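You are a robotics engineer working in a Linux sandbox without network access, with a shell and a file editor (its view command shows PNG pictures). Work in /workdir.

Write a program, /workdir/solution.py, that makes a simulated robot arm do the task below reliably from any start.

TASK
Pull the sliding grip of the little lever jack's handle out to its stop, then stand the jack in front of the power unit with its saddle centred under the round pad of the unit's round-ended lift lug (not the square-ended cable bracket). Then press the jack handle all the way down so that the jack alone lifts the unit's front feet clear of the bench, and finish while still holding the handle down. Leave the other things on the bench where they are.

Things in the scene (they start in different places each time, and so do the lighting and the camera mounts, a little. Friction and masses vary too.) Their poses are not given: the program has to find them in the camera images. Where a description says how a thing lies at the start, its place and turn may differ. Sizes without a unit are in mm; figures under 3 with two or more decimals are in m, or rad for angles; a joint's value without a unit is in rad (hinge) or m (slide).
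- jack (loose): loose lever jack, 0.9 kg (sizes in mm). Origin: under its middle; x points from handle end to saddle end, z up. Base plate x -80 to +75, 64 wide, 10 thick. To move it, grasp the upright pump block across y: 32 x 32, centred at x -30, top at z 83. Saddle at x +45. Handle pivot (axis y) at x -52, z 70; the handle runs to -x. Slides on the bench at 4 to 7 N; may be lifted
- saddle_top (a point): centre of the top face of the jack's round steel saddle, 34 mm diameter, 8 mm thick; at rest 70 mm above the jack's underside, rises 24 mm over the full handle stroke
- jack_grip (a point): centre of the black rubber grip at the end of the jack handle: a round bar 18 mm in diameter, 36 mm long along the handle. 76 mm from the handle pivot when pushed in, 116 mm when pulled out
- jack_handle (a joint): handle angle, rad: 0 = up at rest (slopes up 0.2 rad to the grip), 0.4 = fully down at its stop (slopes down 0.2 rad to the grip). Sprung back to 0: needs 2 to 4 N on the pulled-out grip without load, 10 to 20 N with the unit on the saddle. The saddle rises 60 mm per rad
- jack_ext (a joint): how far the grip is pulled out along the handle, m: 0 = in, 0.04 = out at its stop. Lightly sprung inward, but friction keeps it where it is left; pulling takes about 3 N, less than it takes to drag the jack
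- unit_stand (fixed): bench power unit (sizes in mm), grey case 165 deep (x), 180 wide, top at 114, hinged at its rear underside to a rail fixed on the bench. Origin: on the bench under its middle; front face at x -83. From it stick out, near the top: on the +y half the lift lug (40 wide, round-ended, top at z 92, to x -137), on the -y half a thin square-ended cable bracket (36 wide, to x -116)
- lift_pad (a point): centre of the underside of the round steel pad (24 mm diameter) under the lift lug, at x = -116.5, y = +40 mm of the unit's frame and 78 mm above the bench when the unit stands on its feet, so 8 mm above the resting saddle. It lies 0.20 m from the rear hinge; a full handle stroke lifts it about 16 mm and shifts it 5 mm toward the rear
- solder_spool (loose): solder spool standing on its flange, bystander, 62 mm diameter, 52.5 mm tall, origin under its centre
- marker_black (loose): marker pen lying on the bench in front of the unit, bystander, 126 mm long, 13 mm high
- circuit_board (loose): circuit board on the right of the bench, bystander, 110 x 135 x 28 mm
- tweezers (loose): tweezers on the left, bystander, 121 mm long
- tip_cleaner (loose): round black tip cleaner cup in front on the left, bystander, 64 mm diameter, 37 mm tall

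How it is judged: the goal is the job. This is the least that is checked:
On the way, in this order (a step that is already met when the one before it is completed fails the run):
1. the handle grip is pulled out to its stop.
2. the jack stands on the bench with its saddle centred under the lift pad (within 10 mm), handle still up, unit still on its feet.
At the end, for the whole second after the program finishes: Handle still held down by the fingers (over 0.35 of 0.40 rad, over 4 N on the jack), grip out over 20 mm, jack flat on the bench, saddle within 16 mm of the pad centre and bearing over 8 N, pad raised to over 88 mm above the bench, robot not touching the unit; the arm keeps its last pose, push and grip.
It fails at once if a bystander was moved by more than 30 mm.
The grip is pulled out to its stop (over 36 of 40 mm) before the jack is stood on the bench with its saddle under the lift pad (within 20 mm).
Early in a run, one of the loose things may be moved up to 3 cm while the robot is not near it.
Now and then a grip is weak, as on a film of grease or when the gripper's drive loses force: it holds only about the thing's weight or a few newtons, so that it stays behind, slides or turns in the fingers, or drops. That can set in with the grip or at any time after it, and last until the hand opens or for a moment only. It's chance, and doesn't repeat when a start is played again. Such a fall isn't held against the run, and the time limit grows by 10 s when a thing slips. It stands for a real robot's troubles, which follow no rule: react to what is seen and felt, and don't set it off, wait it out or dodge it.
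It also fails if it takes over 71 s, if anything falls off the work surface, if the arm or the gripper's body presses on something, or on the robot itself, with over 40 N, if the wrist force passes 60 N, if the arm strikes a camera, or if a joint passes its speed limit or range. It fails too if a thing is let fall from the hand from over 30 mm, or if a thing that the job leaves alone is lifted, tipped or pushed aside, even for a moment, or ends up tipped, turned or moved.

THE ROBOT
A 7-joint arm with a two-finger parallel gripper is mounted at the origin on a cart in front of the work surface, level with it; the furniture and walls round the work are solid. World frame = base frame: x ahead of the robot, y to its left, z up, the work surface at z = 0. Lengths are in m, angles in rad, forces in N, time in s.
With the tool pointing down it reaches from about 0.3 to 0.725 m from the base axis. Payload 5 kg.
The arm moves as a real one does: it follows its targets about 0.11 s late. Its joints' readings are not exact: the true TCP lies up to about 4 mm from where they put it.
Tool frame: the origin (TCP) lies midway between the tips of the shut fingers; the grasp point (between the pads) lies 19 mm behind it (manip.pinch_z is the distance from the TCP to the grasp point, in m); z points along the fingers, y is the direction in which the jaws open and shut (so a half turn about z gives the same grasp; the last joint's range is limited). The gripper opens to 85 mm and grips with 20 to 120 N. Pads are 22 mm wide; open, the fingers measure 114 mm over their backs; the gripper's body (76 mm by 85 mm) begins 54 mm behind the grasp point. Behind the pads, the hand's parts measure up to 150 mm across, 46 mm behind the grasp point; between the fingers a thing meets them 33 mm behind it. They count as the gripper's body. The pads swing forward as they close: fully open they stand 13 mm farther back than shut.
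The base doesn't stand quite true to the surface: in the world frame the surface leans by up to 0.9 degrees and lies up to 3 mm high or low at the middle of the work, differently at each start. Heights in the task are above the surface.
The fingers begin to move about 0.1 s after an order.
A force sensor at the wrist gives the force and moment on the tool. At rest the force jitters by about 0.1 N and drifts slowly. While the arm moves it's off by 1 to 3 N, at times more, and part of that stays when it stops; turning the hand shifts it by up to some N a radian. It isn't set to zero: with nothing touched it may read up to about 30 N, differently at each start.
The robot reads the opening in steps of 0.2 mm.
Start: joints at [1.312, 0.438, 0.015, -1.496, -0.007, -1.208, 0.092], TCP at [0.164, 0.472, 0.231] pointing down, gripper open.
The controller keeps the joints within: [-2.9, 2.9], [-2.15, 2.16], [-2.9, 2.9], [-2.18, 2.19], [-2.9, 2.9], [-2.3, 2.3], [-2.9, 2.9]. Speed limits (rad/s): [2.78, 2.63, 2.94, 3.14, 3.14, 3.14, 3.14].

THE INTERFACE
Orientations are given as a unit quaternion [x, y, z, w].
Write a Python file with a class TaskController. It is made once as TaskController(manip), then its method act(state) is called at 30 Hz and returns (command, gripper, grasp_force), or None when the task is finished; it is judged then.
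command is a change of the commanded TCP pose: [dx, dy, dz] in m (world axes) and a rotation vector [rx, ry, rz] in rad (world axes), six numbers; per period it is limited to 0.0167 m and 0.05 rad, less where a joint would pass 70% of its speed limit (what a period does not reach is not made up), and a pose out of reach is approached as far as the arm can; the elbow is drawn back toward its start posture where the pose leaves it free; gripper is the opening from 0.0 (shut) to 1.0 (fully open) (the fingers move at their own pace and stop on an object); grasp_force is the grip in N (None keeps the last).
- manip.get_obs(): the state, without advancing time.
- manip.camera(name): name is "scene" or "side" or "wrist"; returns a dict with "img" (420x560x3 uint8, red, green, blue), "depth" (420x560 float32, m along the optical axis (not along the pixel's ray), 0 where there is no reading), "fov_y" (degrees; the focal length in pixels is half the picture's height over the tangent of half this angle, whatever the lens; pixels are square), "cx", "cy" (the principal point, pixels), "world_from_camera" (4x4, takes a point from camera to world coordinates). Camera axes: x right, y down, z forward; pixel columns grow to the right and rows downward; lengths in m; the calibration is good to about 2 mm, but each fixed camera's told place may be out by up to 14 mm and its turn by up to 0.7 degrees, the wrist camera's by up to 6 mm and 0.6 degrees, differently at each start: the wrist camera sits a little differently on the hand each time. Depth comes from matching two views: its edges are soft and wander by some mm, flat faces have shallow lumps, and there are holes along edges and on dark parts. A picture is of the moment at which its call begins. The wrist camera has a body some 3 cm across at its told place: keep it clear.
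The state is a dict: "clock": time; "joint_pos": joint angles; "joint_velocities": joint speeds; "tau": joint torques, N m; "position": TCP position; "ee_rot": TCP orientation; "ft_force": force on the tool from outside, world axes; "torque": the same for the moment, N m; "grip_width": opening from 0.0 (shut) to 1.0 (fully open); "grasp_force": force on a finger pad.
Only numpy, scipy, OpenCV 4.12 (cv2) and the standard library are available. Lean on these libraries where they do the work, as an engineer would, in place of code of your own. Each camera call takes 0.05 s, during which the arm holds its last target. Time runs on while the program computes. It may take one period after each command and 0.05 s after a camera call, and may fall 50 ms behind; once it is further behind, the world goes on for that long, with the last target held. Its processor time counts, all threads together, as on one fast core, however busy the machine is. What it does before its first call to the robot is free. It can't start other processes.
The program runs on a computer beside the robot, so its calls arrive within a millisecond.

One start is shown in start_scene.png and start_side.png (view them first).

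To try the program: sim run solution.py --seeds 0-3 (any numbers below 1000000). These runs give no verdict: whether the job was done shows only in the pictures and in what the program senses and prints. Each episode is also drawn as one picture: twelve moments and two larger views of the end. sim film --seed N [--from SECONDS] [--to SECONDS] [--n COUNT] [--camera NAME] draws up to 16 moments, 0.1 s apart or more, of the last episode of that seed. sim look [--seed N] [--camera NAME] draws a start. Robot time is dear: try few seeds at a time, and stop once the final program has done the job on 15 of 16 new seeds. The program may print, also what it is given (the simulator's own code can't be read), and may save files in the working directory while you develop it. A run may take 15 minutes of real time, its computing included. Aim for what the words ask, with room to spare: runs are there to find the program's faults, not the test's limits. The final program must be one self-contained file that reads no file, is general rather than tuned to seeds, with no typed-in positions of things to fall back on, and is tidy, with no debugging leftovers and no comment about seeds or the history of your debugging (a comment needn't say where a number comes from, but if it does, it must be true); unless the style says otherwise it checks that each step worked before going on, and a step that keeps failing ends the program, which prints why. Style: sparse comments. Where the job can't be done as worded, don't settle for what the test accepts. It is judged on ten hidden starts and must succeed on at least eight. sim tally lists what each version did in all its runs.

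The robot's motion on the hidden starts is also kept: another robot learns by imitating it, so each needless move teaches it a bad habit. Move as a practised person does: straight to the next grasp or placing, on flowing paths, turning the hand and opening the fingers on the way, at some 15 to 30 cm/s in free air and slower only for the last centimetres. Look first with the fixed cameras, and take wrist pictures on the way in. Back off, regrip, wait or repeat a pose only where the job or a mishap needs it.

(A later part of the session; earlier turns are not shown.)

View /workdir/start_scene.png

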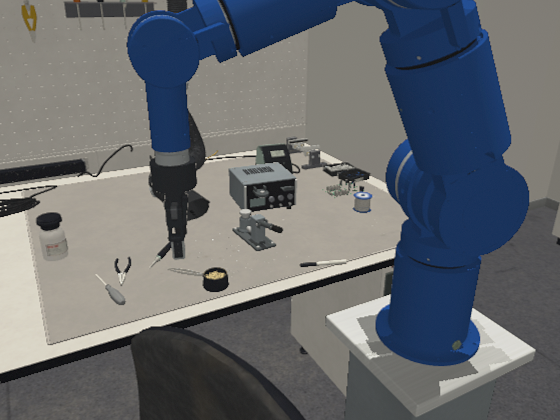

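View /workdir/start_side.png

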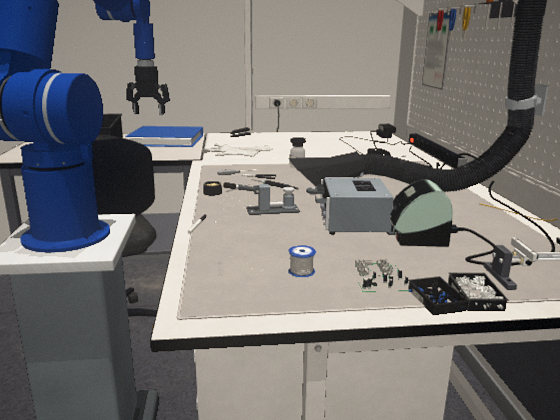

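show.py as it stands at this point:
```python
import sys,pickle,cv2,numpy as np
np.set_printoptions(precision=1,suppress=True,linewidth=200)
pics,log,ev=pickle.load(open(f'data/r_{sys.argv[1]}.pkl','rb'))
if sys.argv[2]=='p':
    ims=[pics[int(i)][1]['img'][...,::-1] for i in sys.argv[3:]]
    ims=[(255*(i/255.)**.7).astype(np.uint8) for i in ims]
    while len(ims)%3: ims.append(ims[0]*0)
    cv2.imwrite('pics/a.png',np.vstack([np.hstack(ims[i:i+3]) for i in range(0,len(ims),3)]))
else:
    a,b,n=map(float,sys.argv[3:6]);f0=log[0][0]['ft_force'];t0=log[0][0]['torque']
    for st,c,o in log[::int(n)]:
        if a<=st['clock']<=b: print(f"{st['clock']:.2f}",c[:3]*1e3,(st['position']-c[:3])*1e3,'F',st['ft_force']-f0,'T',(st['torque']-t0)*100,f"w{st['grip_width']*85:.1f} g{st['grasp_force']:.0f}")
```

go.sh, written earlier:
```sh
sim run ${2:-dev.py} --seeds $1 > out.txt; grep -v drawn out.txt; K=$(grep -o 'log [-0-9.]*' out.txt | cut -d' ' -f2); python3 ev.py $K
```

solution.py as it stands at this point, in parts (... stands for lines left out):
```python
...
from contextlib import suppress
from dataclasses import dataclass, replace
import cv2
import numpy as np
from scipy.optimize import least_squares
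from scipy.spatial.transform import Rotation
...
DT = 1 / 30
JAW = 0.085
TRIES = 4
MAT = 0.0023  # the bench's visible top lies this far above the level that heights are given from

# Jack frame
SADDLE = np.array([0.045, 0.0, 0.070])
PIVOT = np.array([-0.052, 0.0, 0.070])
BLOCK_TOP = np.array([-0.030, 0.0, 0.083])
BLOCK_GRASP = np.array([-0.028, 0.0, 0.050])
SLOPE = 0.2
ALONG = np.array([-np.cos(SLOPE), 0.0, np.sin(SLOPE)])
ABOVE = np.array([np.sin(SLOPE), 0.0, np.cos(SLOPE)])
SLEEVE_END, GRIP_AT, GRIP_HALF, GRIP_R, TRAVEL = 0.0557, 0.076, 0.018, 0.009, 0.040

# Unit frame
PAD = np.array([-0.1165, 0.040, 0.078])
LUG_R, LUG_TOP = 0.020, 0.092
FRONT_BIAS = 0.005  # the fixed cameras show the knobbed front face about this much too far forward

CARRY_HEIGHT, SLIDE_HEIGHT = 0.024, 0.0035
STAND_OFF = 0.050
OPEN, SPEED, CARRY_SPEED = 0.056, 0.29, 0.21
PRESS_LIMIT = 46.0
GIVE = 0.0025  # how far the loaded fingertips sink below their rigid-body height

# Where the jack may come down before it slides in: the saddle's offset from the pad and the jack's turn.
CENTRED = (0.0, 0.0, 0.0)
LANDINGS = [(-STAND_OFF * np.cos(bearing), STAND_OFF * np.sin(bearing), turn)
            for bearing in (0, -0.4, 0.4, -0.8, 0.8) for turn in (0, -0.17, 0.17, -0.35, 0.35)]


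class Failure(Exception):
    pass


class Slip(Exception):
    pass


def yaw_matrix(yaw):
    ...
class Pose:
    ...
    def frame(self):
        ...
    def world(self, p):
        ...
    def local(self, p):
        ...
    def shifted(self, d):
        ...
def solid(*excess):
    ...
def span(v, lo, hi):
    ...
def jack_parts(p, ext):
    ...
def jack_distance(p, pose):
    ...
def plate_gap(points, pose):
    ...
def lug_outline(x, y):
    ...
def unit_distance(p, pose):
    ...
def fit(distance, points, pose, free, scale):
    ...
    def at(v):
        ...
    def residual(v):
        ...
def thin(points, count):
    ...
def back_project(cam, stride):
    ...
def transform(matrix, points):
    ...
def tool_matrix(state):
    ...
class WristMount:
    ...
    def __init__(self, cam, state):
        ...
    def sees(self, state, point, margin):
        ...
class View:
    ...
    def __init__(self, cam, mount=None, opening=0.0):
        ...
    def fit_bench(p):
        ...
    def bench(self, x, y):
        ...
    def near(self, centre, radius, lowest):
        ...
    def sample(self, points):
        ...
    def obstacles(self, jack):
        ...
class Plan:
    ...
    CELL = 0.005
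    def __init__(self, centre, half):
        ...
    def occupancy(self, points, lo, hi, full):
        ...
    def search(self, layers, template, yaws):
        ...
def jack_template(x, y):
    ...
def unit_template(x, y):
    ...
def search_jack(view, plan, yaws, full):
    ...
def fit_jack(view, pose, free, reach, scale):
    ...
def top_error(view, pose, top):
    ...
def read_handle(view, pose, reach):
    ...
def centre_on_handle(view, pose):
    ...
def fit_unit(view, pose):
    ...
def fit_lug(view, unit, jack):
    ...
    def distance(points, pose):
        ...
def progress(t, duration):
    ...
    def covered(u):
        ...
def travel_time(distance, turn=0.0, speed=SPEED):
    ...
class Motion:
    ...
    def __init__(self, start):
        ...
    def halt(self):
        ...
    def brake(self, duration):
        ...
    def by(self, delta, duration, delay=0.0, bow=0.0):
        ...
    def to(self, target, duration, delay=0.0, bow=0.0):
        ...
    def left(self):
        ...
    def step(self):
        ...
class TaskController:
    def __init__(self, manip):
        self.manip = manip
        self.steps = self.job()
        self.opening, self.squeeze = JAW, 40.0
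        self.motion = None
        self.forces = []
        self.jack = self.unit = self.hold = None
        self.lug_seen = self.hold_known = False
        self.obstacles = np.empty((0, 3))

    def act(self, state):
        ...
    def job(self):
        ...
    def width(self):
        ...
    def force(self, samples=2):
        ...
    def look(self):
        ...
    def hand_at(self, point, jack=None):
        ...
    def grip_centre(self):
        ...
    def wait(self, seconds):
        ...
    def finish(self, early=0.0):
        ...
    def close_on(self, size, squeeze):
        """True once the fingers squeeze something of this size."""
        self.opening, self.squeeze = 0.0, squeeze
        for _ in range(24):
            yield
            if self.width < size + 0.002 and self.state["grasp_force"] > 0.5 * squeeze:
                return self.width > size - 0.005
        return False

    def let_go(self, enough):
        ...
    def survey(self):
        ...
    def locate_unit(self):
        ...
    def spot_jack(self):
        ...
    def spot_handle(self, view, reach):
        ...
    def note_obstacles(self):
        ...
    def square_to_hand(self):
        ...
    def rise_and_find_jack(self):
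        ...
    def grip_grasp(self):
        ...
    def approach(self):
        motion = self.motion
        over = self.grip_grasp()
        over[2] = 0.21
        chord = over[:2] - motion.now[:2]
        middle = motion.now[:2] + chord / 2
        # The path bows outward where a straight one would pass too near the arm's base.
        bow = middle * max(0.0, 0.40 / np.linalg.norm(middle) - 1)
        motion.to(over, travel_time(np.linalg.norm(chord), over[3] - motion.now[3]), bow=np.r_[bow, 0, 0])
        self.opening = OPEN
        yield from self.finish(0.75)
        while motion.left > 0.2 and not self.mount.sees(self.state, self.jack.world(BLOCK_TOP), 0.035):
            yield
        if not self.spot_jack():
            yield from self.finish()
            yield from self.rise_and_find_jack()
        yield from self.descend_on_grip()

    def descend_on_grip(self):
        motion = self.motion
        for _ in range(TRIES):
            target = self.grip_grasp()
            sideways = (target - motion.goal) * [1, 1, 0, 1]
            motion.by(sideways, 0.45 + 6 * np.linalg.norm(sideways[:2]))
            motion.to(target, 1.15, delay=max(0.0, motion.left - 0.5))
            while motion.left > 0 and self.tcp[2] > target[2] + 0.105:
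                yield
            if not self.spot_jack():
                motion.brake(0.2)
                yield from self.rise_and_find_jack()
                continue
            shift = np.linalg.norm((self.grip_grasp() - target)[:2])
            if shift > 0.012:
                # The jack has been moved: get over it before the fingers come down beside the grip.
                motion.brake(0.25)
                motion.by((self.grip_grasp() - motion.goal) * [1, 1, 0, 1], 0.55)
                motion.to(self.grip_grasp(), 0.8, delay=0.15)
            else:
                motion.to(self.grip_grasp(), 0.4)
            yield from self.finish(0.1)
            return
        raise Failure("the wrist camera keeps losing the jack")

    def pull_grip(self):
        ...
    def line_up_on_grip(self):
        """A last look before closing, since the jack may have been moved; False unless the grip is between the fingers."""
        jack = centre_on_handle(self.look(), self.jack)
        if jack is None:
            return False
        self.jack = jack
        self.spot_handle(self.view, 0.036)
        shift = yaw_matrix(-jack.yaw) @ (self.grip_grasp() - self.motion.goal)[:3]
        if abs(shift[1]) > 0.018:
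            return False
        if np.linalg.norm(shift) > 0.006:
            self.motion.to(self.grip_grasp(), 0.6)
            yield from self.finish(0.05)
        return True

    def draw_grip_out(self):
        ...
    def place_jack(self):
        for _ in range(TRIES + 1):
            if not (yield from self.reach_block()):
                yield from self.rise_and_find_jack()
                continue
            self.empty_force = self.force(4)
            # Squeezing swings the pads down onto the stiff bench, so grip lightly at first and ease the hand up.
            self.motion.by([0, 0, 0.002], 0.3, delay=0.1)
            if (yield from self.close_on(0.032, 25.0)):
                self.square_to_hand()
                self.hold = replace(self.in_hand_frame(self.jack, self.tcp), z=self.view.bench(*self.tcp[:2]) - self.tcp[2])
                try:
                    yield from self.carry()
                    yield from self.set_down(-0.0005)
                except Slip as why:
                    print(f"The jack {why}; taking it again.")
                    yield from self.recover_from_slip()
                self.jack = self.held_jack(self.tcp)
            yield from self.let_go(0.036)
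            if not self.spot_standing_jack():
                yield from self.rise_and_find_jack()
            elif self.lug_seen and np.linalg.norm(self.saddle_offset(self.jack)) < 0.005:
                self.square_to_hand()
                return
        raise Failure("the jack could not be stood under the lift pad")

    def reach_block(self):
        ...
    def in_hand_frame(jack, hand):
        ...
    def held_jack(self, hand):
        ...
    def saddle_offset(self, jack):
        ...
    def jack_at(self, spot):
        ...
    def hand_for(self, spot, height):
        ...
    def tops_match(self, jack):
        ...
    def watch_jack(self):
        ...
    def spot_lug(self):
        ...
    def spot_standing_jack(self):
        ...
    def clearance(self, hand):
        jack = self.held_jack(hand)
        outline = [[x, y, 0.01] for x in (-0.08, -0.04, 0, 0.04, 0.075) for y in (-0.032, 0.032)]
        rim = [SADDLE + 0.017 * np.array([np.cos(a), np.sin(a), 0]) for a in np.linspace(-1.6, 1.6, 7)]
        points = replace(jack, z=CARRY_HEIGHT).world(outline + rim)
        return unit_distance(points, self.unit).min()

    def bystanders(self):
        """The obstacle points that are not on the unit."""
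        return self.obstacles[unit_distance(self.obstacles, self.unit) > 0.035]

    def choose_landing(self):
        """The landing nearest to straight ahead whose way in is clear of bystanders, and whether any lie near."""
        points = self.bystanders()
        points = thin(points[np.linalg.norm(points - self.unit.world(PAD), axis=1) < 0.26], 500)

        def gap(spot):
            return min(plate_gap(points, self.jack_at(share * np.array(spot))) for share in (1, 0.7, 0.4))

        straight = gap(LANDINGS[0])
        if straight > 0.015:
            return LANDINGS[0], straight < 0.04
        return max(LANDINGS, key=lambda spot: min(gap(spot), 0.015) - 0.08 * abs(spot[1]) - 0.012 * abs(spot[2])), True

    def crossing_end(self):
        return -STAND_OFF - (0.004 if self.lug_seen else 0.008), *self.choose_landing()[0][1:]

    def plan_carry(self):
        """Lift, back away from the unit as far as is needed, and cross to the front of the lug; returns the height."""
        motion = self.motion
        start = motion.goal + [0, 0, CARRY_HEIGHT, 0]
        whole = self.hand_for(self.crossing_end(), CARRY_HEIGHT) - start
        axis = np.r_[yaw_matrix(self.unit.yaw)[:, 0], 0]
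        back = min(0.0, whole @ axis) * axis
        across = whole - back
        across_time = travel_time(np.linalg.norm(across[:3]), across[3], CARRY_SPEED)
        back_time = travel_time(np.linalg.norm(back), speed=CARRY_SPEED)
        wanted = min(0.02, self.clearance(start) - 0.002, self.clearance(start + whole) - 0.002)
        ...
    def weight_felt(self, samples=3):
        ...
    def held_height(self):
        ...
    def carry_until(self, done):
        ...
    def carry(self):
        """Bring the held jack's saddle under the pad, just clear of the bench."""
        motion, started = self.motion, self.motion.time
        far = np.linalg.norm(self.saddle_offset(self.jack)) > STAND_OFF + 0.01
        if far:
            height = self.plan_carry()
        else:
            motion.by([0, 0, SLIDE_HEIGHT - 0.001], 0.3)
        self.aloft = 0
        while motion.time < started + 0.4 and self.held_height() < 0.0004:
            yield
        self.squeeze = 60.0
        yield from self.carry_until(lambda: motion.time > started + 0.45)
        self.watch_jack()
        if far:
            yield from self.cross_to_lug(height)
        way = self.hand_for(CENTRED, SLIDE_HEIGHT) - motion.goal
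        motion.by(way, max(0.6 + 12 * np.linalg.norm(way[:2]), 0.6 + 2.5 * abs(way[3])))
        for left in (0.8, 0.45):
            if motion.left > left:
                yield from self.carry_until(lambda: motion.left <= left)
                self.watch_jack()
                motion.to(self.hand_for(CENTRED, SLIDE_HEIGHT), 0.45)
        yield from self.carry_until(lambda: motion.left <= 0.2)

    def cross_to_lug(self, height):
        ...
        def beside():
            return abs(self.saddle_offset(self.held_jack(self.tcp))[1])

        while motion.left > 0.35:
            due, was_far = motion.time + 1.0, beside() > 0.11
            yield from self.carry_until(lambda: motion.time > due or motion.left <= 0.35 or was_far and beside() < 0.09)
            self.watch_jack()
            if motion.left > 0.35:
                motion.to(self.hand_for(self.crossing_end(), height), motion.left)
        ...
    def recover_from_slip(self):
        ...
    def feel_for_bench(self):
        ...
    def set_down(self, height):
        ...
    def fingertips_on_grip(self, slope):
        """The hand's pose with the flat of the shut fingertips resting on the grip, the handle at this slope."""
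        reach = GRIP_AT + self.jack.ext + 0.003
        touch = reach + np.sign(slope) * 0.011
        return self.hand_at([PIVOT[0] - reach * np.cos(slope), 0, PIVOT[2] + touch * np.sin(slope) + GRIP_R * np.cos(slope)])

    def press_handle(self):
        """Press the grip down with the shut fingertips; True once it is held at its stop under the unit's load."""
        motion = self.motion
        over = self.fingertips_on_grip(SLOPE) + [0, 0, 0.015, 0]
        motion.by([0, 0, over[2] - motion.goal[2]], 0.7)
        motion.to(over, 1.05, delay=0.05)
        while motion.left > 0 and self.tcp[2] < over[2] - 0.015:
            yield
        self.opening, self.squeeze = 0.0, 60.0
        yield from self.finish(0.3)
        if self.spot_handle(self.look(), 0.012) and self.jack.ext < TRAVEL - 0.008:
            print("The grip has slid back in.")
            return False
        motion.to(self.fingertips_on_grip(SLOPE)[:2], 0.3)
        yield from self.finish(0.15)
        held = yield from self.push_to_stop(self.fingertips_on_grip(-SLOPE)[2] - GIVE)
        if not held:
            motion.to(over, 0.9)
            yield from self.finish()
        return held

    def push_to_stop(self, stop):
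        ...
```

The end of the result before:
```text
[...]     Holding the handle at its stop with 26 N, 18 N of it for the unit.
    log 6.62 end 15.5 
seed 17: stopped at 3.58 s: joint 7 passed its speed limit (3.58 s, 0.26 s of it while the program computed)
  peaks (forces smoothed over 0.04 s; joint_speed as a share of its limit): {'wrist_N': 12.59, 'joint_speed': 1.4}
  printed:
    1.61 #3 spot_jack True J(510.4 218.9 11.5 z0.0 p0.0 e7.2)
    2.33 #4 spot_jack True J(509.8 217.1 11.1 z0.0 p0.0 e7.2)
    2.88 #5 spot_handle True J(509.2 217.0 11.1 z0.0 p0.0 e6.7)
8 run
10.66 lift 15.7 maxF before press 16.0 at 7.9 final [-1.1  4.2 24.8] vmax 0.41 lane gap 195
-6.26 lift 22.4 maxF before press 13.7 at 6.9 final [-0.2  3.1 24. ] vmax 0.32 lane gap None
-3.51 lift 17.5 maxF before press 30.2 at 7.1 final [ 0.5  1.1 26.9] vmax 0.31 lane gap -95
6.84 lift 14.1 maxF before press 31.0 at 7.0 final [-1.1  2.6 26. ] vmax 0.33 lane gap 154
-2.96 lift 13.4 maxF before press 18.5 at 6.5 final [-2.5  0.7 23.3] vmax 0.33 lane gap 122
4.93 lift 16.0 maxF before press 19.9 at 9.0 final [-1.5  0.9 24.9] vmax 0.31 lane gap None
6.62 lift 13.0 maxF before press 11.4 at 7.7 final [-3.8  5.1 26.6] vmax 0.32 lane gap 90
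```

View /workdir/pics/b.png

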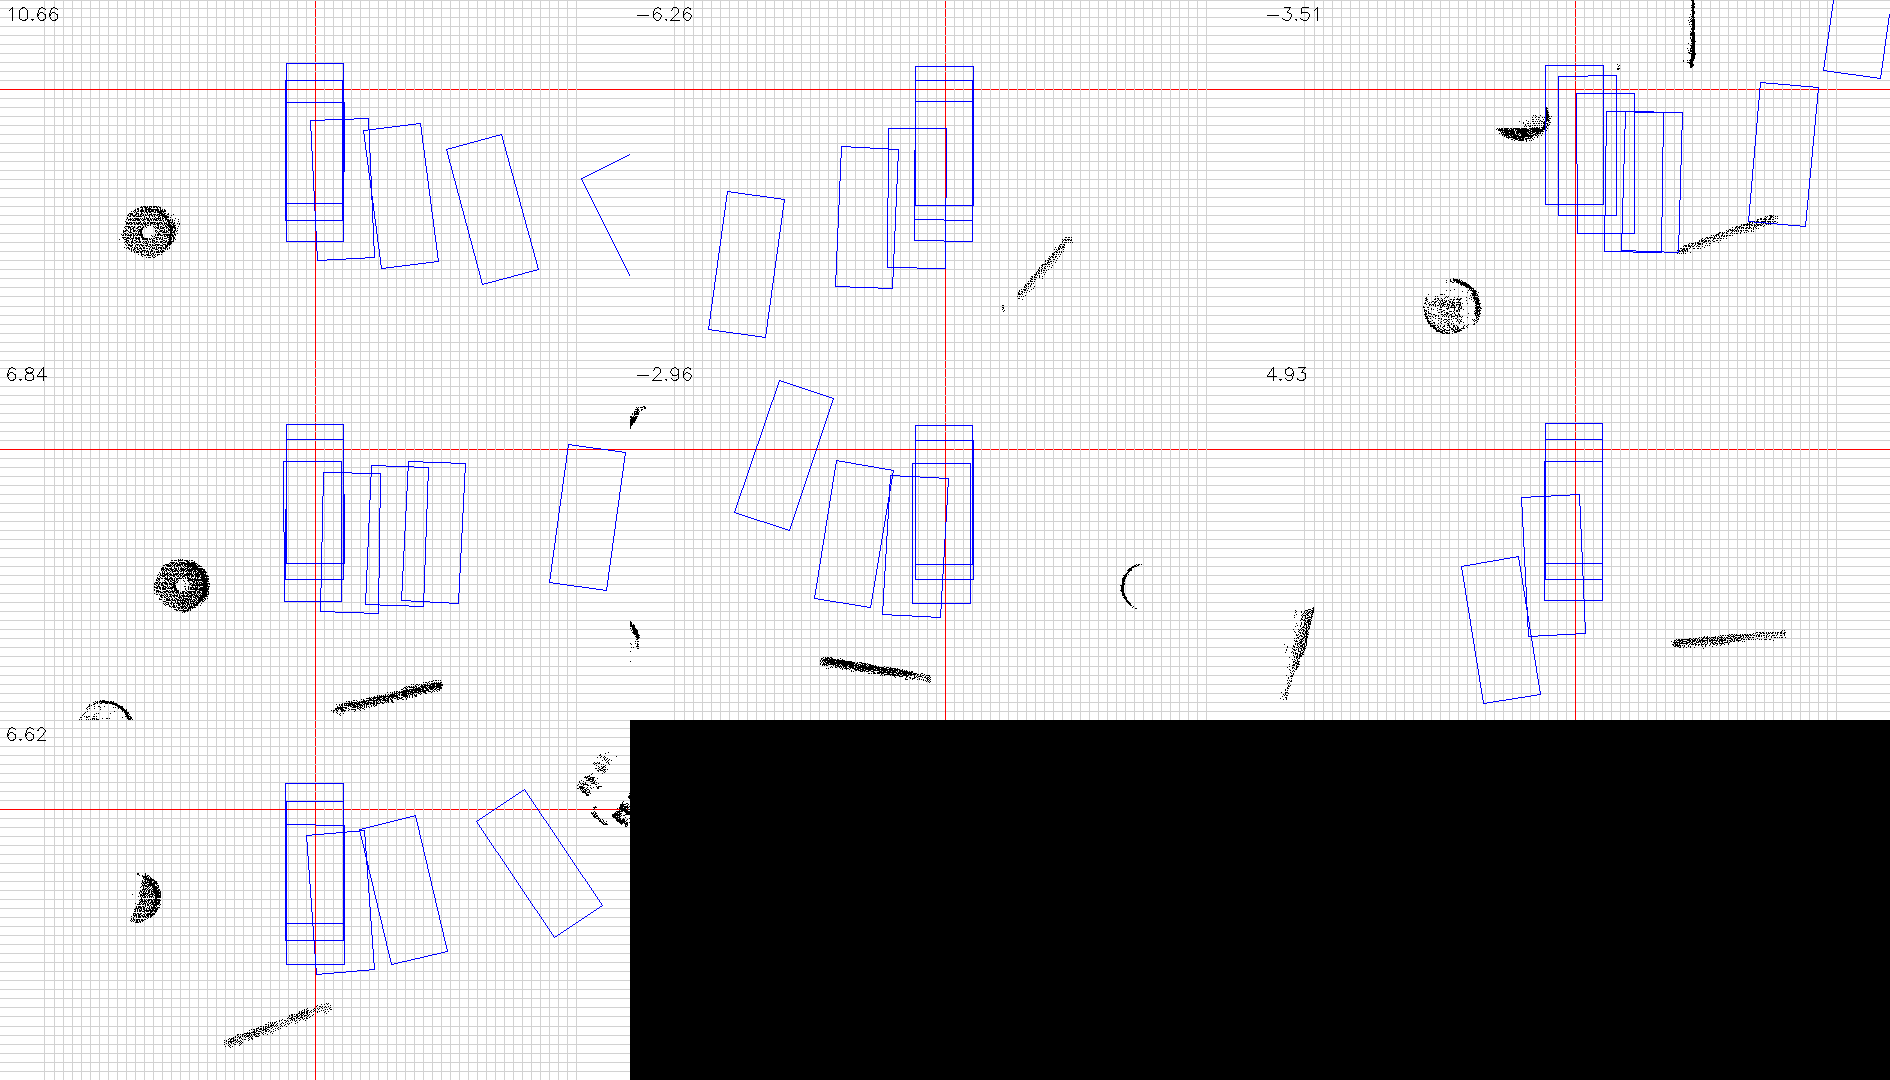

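```bash
cd /workdir; sim film --seed 17 --from 3.1 --to 3.6 --n 6 --camera wrist; grep -A22 'seed 15: ran' out.txt | grep 'watch\|SLIP' | cut -c1-90; python3 show.py 4.93 l 5.7 6.35 1; python3 show.py 6.84 l 6.85 7.4 1; grep watch_jack out.txt | grep -o ' p[-0-9.]* ' | tr -d '\n'; python3 show.py -3.51 p 3 4 13 14 15 16; cp pics/a.png pics/c.png; python3 show.py 4.93 p 6 18 19
```

View /workdir/pics/part_6_17.png

View /workdir/pics/c.png

View /workdir/pics/a.png

```text
picture: /workdir/pics/part_6_17.png
    SLIP 6.3 (490.4 204.3 -16.8 z19.2 p2.8 e40.2)
    SLIP 6.8833 (492.2 205.2 -16.8 z24.3 p2.7 e40.2)
    9.40 #14 watch_jack None J(488.6 204.3 -16.5 z20.8 p0.4 e40.2) pad[631.3  43.1] off[-1
    10.12 #15 watch_jack None J(527.8 120.0 -23.2 z25.9 p0.0 e40.2) pad[631.3  43.1] off[-
    11.00 #16 watch_jack None J(552.6 83.2 -25.8 z4.6 p0.0 e40.2) pad[629.8  44.4] off[-41
    11.38 #17 watch_jack None J(573.8 72.4 -25.9 z4.1 p0.1 e40.2) pad[630.3  43.9] off[-18
5.70 [468.  210.4  47.9] [ 0.6 -0.4  1.1] F [ 0.2 -0.8  0.1] T [-10.2 -17.3 -15.3] w47.7 g0
5.73 [468.  210.4  48.2] [ 0.4 -0.4  0.6] F [ 0.1 -0.7 -0. ] T [ -8.8 -17.7 -15.1] w42.8 g0
5.77 [468.  210.4  48.7] [ 0.3 -0.2  0.1] F [ 0.2 -0.9  0.1] T [ -8.6 -16.9 -15.1] w37.9 g0
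5.80 [468.  210.4  49.1] [-0.1 -0.3 -0.3] F [-3.  -8.5  5.4] T [-151.6   26.6  -20.5] w33.0 g4
5.83 [468.  210.4  49.4] [-0.3 -0.3 -0.6] F [ 3.8 -4.5  4.5] T [-64.5 -79.2 -22.1] w31.4 g26
5.87 [468.  210.4  49.8] [-0.3 -0.3 -1. ] F [ 1.7 -9.2 11.5] T [-140.8  -41.8  -36.9] w31.4 g27
5.90 [468.  210.4  50.6] [-0.3 -0.3 -1.8] F [ 3.7 -9.  12.2] T [-133.6  -72.9  -36.2] w31.4 g27
5.93 [468.  210.4  52.1] [-0.3 -0.3 -3.3] F [ 4.7 -9.2 13.4] T [-129.7  -94.1  -42. ] w31.4 g28
5.97 [468.  210.4  54.2] [-0.3 -0.3 -5.4] F [ 5.8 -8.5 13.7] T [-109.5 -115.   -42.7] w31.4 g28
6.00 [468.  210.4  56.8] [-0.3 -0.2 -8. ] F [ 6.9 -7.   9.3] T [ -89.  -137.2  -40.8] w31.4 g27
6.03 [468.  210.4  59.9] [ -1.   -0.1 -11. ] F [ 3.6  0.7 -7.8] T [ 22.4 -74.8 -10.4] w31.4 g25
6.07 [468.  210.4  63.1] [ -2.2   0.  -13.9] F [ 1.8 -0.9 -9.7] T [ -6.7 -46.1 -14.2] w31.4 g26
6.10 [468.  210.4  66.1] [ -3.6   0.2 -16. ] F [ -0.9  -0.1 -11. ] T [ 10.4   9.5 -15.9] w31.0 g65
6.13 [468.  210.4  68.8] [ -4.6   0.2 -16.8] F [ -1.   -0.9 -10.7] T [ -4.8   9.8 -15.9] w31.0 g65
6.17 [468.1 210.3  70.9] [ -4.9   0.3 -16.2] F [ -0.7  -1.1 -10. ] T [ -4.4  10.5 -15.6] w31.0 g65
6.20 [468.2 210.   72.3] [ -4.6   0.9 -14.1] F [-0.7 -0.7 -9.7] T [ -1.9   8.3 -15.6] w31.0 g64
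6.23 [468.5 209.3  73.1] [ -3.9   1.9 -10.9] F [-0.1 -0.8 -9. ] T [  2.2   6.6 -15.2] w31.0 g64
6.27 [468.9 208.3  73.4] [-3.   3.2 -7.2] F [ 0.3 -0.4 -8. ] T [  3.8   3.8 -15.7] w31.0 g64
6.30 [468.9 208.3  73.4] [-1.6  3.3 -3.6] F [ 0.4 -0.6 -7.5] T [  2.7 -12.1 -15.4] w31.0 g64
6.85 [ 547.3 -201.3   49.6] [-0.1 -0.3  0.5] F [ 0.8  0.6 -0.1] T [ 23.1  13.6 -37.7] w42.8 g0
6.88 [ 547.3 -201.3   50. ] [-0.1 -0.3  0. ] F [ 0.6  0.7 -0.2] T [ 24.   13.3 -37.9] w37.9 g0
6.92 [ 547.3 -201.3   50.4] [-0.1 -0.1 -0.5] F [ 0.8  0.6 -0.3] T [ 24.7  13.4 -38.8] w32.8 g0
6.95 [ 547.3 -201.3   50.7] [-0.1  0.1 -0.8] F [ 0.6  0.7 16.9] T [ -1.2  23.4 -38.4] w31.4 g27
6.98 [ 547.3 -201.3   51.2] [-0.1  0.1 -1.3] F [ 0.5  2.3 26.7] T [ 40.5  18.  -47.5] w31.4 g28
7.02 [ 547.3 -201.3   52. ] [-0.1  0.1 -2.1] F [-0.7  2.8 30.9] T [ 49.4  30.9 -48. ] w31.4 g29
7.05 [ 547.3 -201.3   53.4] [-0.1  0.1 -3.5] F [-0.7  3.1 30.5] T [ 56.3  26.2 -49.6] w31.4 g29
7.08 [ 547.3 -201.3   55.5] [-0.2  0.1 -5.6] F [ 0.9  2.8 24.3] T [ 44.4  -4.1 -48.1] w31.4 g28
7.12 [ 547.3 -201.3   58.2] [-0.3  0.2 -8.3] F [ 1.6 -1.3 -0. ] T [ -9.9  -7.2 -38. ] w31.4 g25
7.15 [ 547.3 -201.3   61.2] [ -0.5   0.2 -11. ] F [ 2.1 -1.6 -1.5] T [-20.6   1.2 -37. ] w31.4 g25
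7.18 [ 547.3 -201.3   64.4] [ -1.1   0.4 -13.5] F [ 1.5 -1.7 -2.4] T [-16.8   5.4 -37.2] w31.4 g25
7.22 [ 547.3 -201.3   67.5] [ -1.9   0.7 -15.4] F [ 1.8 -1.8 -4.3] T [-30.    0.8 -37.1] w31.0 g53
7.25 [ 547.3 -201.3   70.1] [ -2.8   0.9 -16.1] F [ 0.5 -2.  -3.8] T [-36.2  13.3 -36.9] w31.0 g50
7.28 [ 547.3 -201.2   72.2] [ -3.4   0.9 -15.5] F [ 0.2 -1.7 -4. ] T [-28.1  23.6 -36.9] w31.0 g47
7.32 [ 547.3 -200.8   73.6] [ -3.3   0.5 -13.5] F [-0.3 -1.8 -4. ] T [-25.3  29.3 -36.9] w30.8 g49
7.35 [ 546.7 -200.8   73.6] [-2.2  0.3 -9.7] F [-0.3 -2.  -3.2] T [-19.6  31.7 -37.8] w30.8 g50
7.38 [ 545.1 -200.5   73.6] [ 0.5 -0.2 -5.8] F [ 0.1 -2.  -2.6] T [-18.1  33.4 -36.9] w30.5 g50
 p0.7  p0.8  p0.0  p0.1  p0.1  p0.2  p0.3  p0.3  p0.4  p-0.2  p-0.0  p0.3  p0.7  p-0.0  p0.0  p0.4  p0.2  p0.2  p0.2  p0.1  p0.0  p-0.4  p-0.3  p0.3  p0.4  p0.3  p-0.1  p-0.2  p0.4  p0.0  p0.0  p0.1  p0.2  p0.5  p0.7  p0.2  p0.4
```

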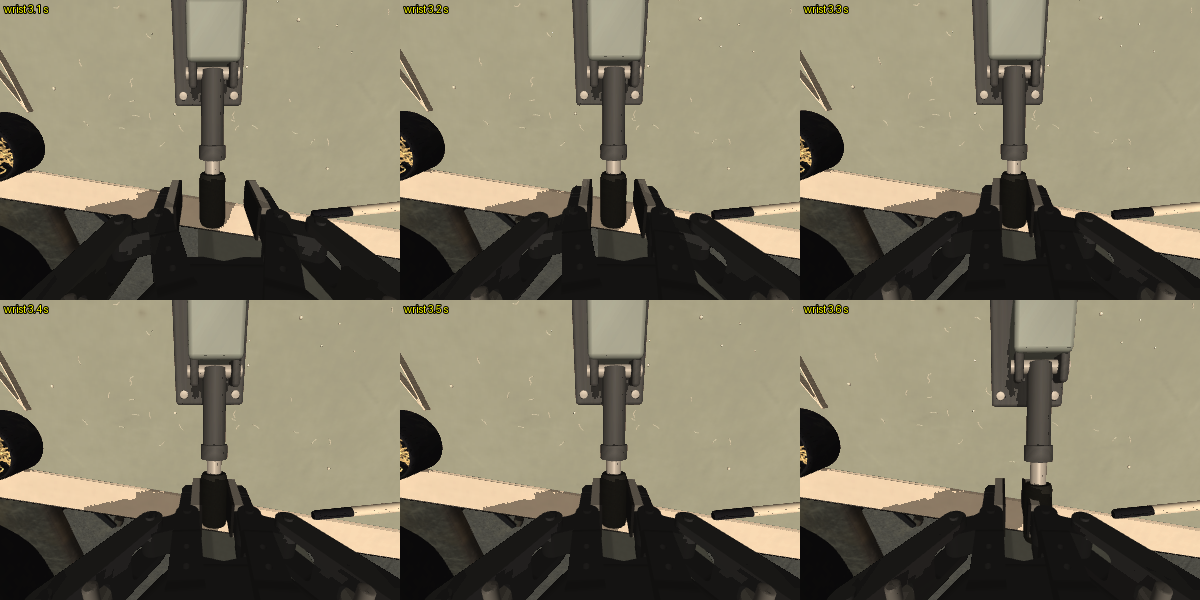

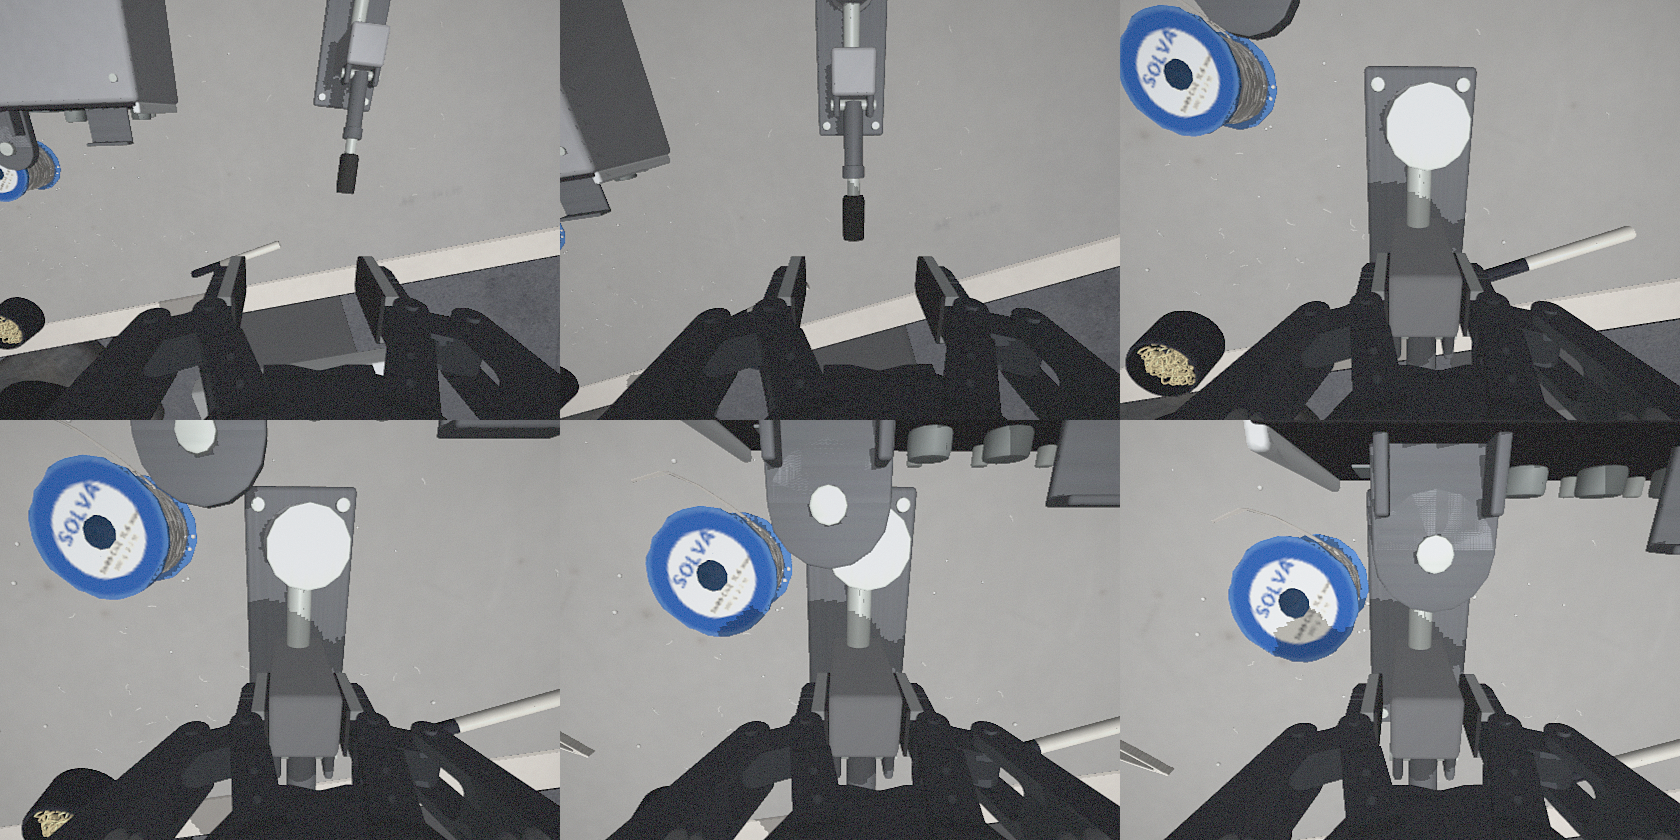

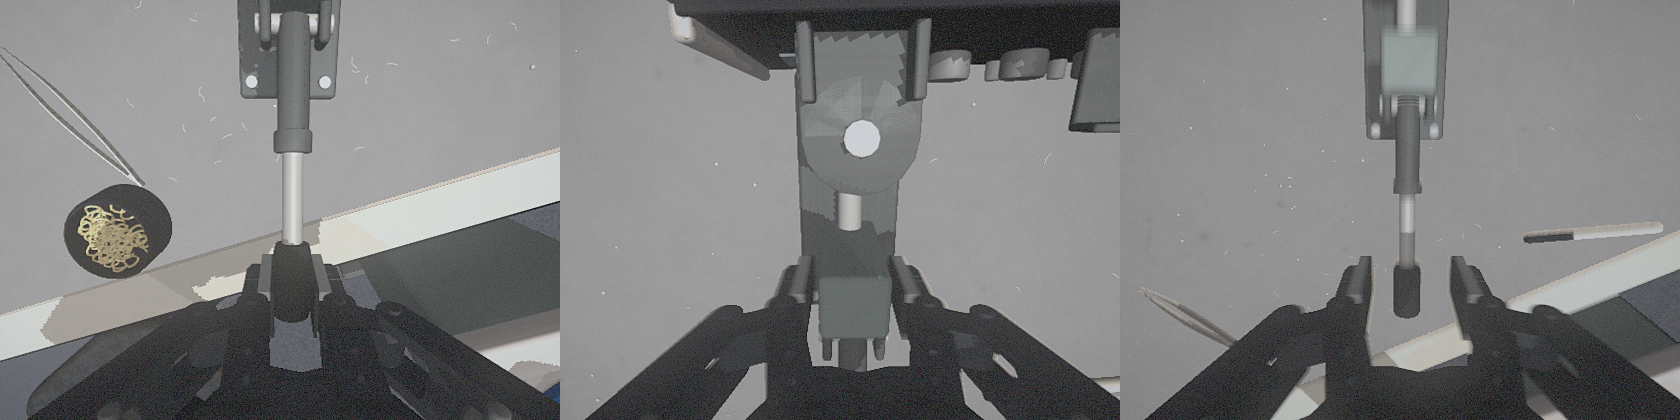

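```bash
cd /workdir; python3 - <<'E'
s=open('solution.py').read()
def R(a,b):
    global s
    assert s.count(a)==1,a
    s=s.replace(a,b)
def between(a,b,new):
    global s
    i=s.index(a);j=s.index(b,i) if b else len(s)
    s=s[:i]+new+s[j:]
R("[-0.028, 0.0, 0.050]","[-0.027, 0.0, 0.053]")
R("close_on(0.032, 25.0)","close_on(0.032, 32.0)")
R("        self.squeeze = 60.0\n        yield from self.carry_until","        self.squeeze = 70.0\n        yield from self.carry_until")
between("# Where the jack may come down","\n\nclass Failure",'''# Spots for the jack, as the saddle's offset from the pad and the jack's turn from the unit.
# It comes down at a landing and slides in to a berth. The first of each is used unless a bystander is in the way.
BERTHS = np.array([(-0.018 * abs(turn), side, turn) for side in (0, -0.004, 0.004) for turn in (0, -0.1, 0.1, -0.2, 0.2)])
LANDINGS = np.array([(-STAND_OFF * np.cos(bearing), STAND_OFF * np.sin(bearing), turn)
                     for bearing in (0, -0.4, 0.4, -0.8, 0.8) for turn in (0, -0.17, 0.17, -0.35, 0.35)])
''')
R("        self.obstacles = np.empty((0, 3))\n","        self.obstacles = np.empty((0, 3))\n        self.berth = BERTHS[0]\n")
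between("    def bystanders(","    def crossing_end(",'''    def bystanders(self):
        """The obstacle points that are not on the unit or its knobs."""
        x, y, _ = self.unit.local(self.obstacles).T
        return self.obstacles[(x < PAD[0]) | (np.abs(y) > 0.12)]

    def choose_way_in(self):
        """Choose the berth; returns the landing, and whether bystanders lie close to it."""
        points = self.bystanders()
        points = thin(points[np.linalg.norm(points - self.unit.world(PAD), axis=1) < 0.26], 500)

        def gap(spot):
            return plate_gap(points, self.jack_at(spot))

        def way_gap(landing):
            return min(gap(self.berth + share * (landing - self.berth)) for share in (1, 0.7, 0.4))

        def best(spots, room, enough, per_side):
            if room(spots[0]) > enough:
                return spots[0]
            return max(spots, key=lambda s: min(room(s), enough) - per_side * abs(s[1]) - 0.01 * abs(s[2]))

        self.berth = best(BERTHS, gap, 0.008, 0.4)
        landing = best(LANDINGS, way_gap, 0.015, 0.08)
        return landing, gap(landing) < 0.04

''')
s=s.replace("self.choose_landing()","self.choose_way_in()").replace("hand_for(CENTRED,","hand_for(self.berth,")
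R("        else:\n            motion.by([0, 0, SLIDE_HEIGHT - 0.001], 0.3)","        else:\n            self.choose_way_in()\n            motion.by([0, 0, SLIDE_HEIGHT - 0.001], 0.3)")
R("            elif self.lug_seen and np.linalg.norm(self.saddle_offset(self.jack)) < 0.005:","            elif self.lug_seen and np.linalg.norm(self.saddle_offset(self.jack)) < max(0.005, np.hypot(*self.berth[:2]) + 0.002):")
R('''        motion.to(over, travel_time(np.linalg.norm(chord), over[3] - motion.now[3]), bow=np.r_[bow, 0, 0])
        self.opening = OPEN
''','''        # The jack may still be shifted in the first seconds, so a near one is approached gently, fingers wide.
        distance = np.linalg.norm(chord)
        speed = np.clip(distance / 2.4, 0.15, SPEED)
        motion.to(over, travel_time(distance, over[3] - motion.now[3], speed), bow=np.r_[bow, 0, 0])
''')
R("motion.to(target, 1.15, delay=max(0.0, motion.left - 0.5))","motion.to(target, 1.35, delay=max(0.0, motion.left - 0.5))")
R("        if abs(shift[1]) > 0.018:","        if abs(shift[1]) > self.width / 2 - 0.010:")
R("reach = GRIP_AT + self.jack.ext + 0.003","reach = GRIP_AT + min(self.jack.ext, TRAVEL) + 0.003")
R("        yield from self.finish(0.3)\n        if self.spot_handle","        yield from self.finish(0.2)\n        if self.spot_handle")
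R("self.fingertips_on_grip(SLOPE)[:2], 0.3)\n        yield from self.finish(0.15)","self.fingertips_on_grip(SLOPE)[:2], 0.3)\n        yield from self.finish(0.25)")
R("        for _ in range(24):","        for _ in range(27):")
open('solution.py','w').write(s)
E
sh go.sh 12,17,6,15 | grep -v 'survey'; python3 show.py -3.51 p 14 15 16
```

View /workdir/pics/a.png

```text
seed 12: ran (16.98 s, 0.25 s of it while the program computed)
  peaks (forces smoothed over 0.04 s; joint_speed as a share of its limit): {'wrist_N': 28.37, 'joint_speed': 0.29}
  printed:
    2.97 #3 spot_jack True J(604.2 -161.5 -18.0 z0.0 p0.0 e10.7)
    3.62 #4 spot_jack True J(603.2 -161.8 -18.0 z0.0 p0.0 e11.2)
    4.33 #5 spot_handle True J(602.2 -161.5 -18.0 z0.0 p0.0 e10.2)
    5.85 #6 spot_handle True J(600.8 -159.3 -17.8 z0.0 p0.0 e40.7)
    7.03 #9 spot_standin True J(599.8 -160.8 -18.0 z0.0 p0.0 e40.7) pad[560.  168.9] off[ 140.8 -324.1] False
    7.85 #10 watch_jack None J(599.9 -158.0 -17.8 z20.7 p0.3 e40.7) pad[560.  168.9] off[ 140.7 -321.3] False
    8.93 #11 watch_jack None J(450.6 -44.7 -15.2 z25.7 p0.8 e40.7) pad[560.  168.9] off[ -25.  -233.5] False
    9.68 #12 watch_jack None J(445.4 104.7 -11.7 z29.1 p0.0 e40.7) pad[556.5 168.8] off[-53.3 -83.7] True
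    9.80 #13 watch_jack None J(448.7 124.4 -10.8 z28.3 p0.0 e40.7) pad[556.9 169.4] off[-53.8 -63.7] True
    10.88 #14 watch_jack None J(471.6 148.9 -9.2 z2.8 p0.5 e40.7) pad[557.9 170.4] off[-35.6 -35.5] True
    11.27 #15 watch_jack None J(492.7 158.1 -3.8 z4.2 p0.0 e40.7) pad[558.5 170.6] off[-17.9 -18.9] True
    12.18 #16 spot_standin True J(507.7 166.1 1.6 z0.0 p0.0 e40.7) pad[558.8 170.7] off[-5.4 -4.4] True
    13.17 #17 spot_handle True J(507.1 166.2 1.7 z0.0 p0.0 e40.2) pad[558.8 170.7] off[-6.  -4.4] True
    Holding the handle at its stop with 27 N, 19 N of it for the unit.
    log -3.51 end 15.58 
seed 17: ran (16.37 s, 0.26 s of it while the program computed)
  peaks (forces smoothed over 0.04 s; joint_speed as a share of its limit): {'wrist_N': 25.61, 'joint_speed': 0.26}
  printed:
    2.64 #3 spot_jack True J(510.3 218.5 11.4 z0.0 p0.0 e7.2)
    3.49 #4 spot_jack True J(509.7 217.6 11.1 z0.0 p0.0 e7.2)
    4.24 #5 spot_handle True J(509.2 202.3 11.1 z0.0 p0.0 e6.7)
    6.36 #6 spot_handle True J(505.9 203.3 11.3 z0.0 p0.0 e40.2)
    7.54 #9 spot_standin True J(506.8 200.7 10.5 z0.0 p0.0 e40.2) pad[625.9 113.6] off[-39.7 114.5] False
    8.36 #10 watch_jack None J(508.7 203.4 11.3 z25.5 p-0.2 e40.2) pad[625.9 113.6] off[-37.2 117.1] False
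    8.81 #11 watch_jack None J(511.1 168.7 13.7 z26.3 p0.5 e40.2) pad[622.8 111.6] off[-41.4  86.2] True
    9.16 #12 watch_jack None J(521.9 110.2 17.0 z26.1 p0.5 e40.2) pad[623.2 108.5] off[-49.6  33.1] True
    10.04 #13 watch_jack None J(537.6 79.2 19.2 z3.1 p0.1 e40.2) pad[623.3 107.2] off[-45.1   1.6] True
    10.43 #14 watch_jack None J(563.0 87.9 19.1 z4.2 p0.0 e40.2) pad[624.6 107.2] off[-19.4   1.9] True
    11.41 #15 spot_standin True J(581.5 92.0 19.0 z0.0 p0.0 e40.2) pad[625.2 107.3] off[-1.3 -0.2] True
    12.39 #16 spot_handle True J(580.8 92.3 19.1 z0.0 p0.0 e39.7) pad[625.2 107.3] off[-1.9  0.2] True
    Holding the handle at its stop with 24 N, 17 N of it for the unit.
    log -4.62 end 14.97 
seed 6: ran (16.34 s, 0.26 s of it while the program computed)
  peaks (forces smoothed over 0.04 s; joint_speed as a share of its limit): {'wrist_N': 24.28, 'joint_speed': 0.26}
  printed:
    2.38 #3 spot_jack True J(497.9 275.8 1.3 z0.0 p0.0 e8.7)
    3.12 #4 spot_jack True J(497.8 275.4 1.5 z0.0 p0.0 e8.7)
    3.84 #5 spot_handle True J(521.8 276.1 1.5 z0.0 p0.0 e8.7)
    5.96 #6 spot_handle True J(516.2 278.1 1.7 z0.0 p0.0 e40.2)
    7.11 #9 spot_standin True J(516.1 273.1 0.8 z0.0 p0.0 e40.2) pad[616.  130.3] off[-22.2 152. ] False
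    7.92 #10 watch_jack None J(516.2 279.2 1.9 z23.4 p0.1 e40.2) pad[616.  130.3] off[-20.6 158.7] False
    8.57 #11 watch_jack None J(513.9 202.1 6.7 z25.0 p0.5 e40.2) pad[614.6 131.2] off[-37.4  86.5] True
    8.93 #12 watch_jack None J(513.6 141.1 10.5 z24.3 p0.6 e40.2) pad[614.2 128.4] off[-49.8  32.7] True
    10.04 #13 watch_jack None J(526.3 109.7 12.7 z3.5 p0.1 e40.2) pad[614.1 127.4] off[-44.5   2. ] True
    10.43 #14 watch_jack None J(552.0 114.4 12.6 z4.5 p0.0 e40.2) pad[615.1 126.8] off[-19.2   1.7] True
    11.41 #15 spot_standin True J(570.9 116.8 12.6 z0.0 p0.0 e40.2) pad[615.4 126.7] off[-0.6  0.1] True
    12.39 #16 spot_handle True J(570.2 117.2 12.6 z0.0 p0.0 e38.7) pad[615.4 126.7] off[-1.2  0.6] True
    Holding the handle at its stop with 23 N, 17 N of it for the unit.
    log 1.57 end 14.94 
seed 15: ran (17.4 s, 0.27 s of it while the program computed)
  peaks (forces smoothed over 0.04 s; joint_speed as a share of its limit): {'wrist_N': 26.5, 'joint_speed': 0.22}
  printed:
    2.55 #3 spot_jack True J(497.7 200.4 -17.4 z0.0 p0.0 e11.2)
    3.33 #4 spot_jack True J(497.9 200.6 -17.0 z0.0 p0.0 e10.2)
    4.02 #5 spot_handle True J(497.8 200.6 -17.0 z0.0 p0.0 e10.2)
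    5.53 #6 spot_handle False J(498.3 202.2 -16.8 z0.0 p0.0 e10.2)
    6.92 #7 spot_jack True J(511.4 217.2 -10.4 z0.0 p0.0 e38.7)
    8.43 #10 spot_standin True J(512.3 216.2 -10.0 z0.0 p0.0 e38.7) pad[630.7  43.6] off[-138.2  116.6] False
    9.25 #11 watch_jack None J(511.3 216.1 -10.4 z24.1 p0.2 e38.7) pad[630.7  43.6] off[-138.7  115.7] False
    9.70 #12 watch_jack None J(519.0 183.7 -14.5 z26.8 p0.3 e38.7) pad[630.7  43.6] off[-116.9   86.8] False
    10.05 #13 watch_jack None J(533.2 118.6 -22.2 z26.8 p-0.2 e38.7) pad[630.7  43.6] off[-75.7  28.1] False
    10.93 #14 watch_jack None J(553.1 83.2 -25.7 z4.7 p-0.4 e38.7) pad[629.8  44.3] off[-41.5   1.8] True
    11.32 #15 watch_jack None J(573.8 72.3 -25.7 z4.2 p-0.3 e38.7) pad[630.3  43.8] off[-18.7   1.2] True
    12.33 #16 spot_standin True J(590.9 63.4 -25.5 z0.0 p0.0 e38.7) pad[630.5  43.6] off[0.7 0.9] True
    13.32 #17 spot_handle True J(589.9 63.9 -25.6 z0.0 p0.0 e39.2) pad[630.5  43.6] off[-0.4  0.8] True
    Holding the handle at its stop with 26 N, 18 N of it for the unit.
    log 4.93 end 16.0 
4 run
-3.51 lift 14.6 maxF before press 18.3 at 7.5 final [ 2.7  3.8 26.7] vmax 0.32 lane gap -95
-4.62 lift 15.3 maxF before press 11.0 at 7.9 final [-2.8  2.4 24.1] vmax 0.33 lane gap 164
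1.57 lift 15.6 maxF before press 16.0 at 7.4 final [-1.4  0.9 22.8] vmax 0.33 lane gap 72
4.93 lift 13.1 maxF before press 15.4 at 8.8 final [-4.7  3.7 25.9] vmax 0.31 lane gap None
```

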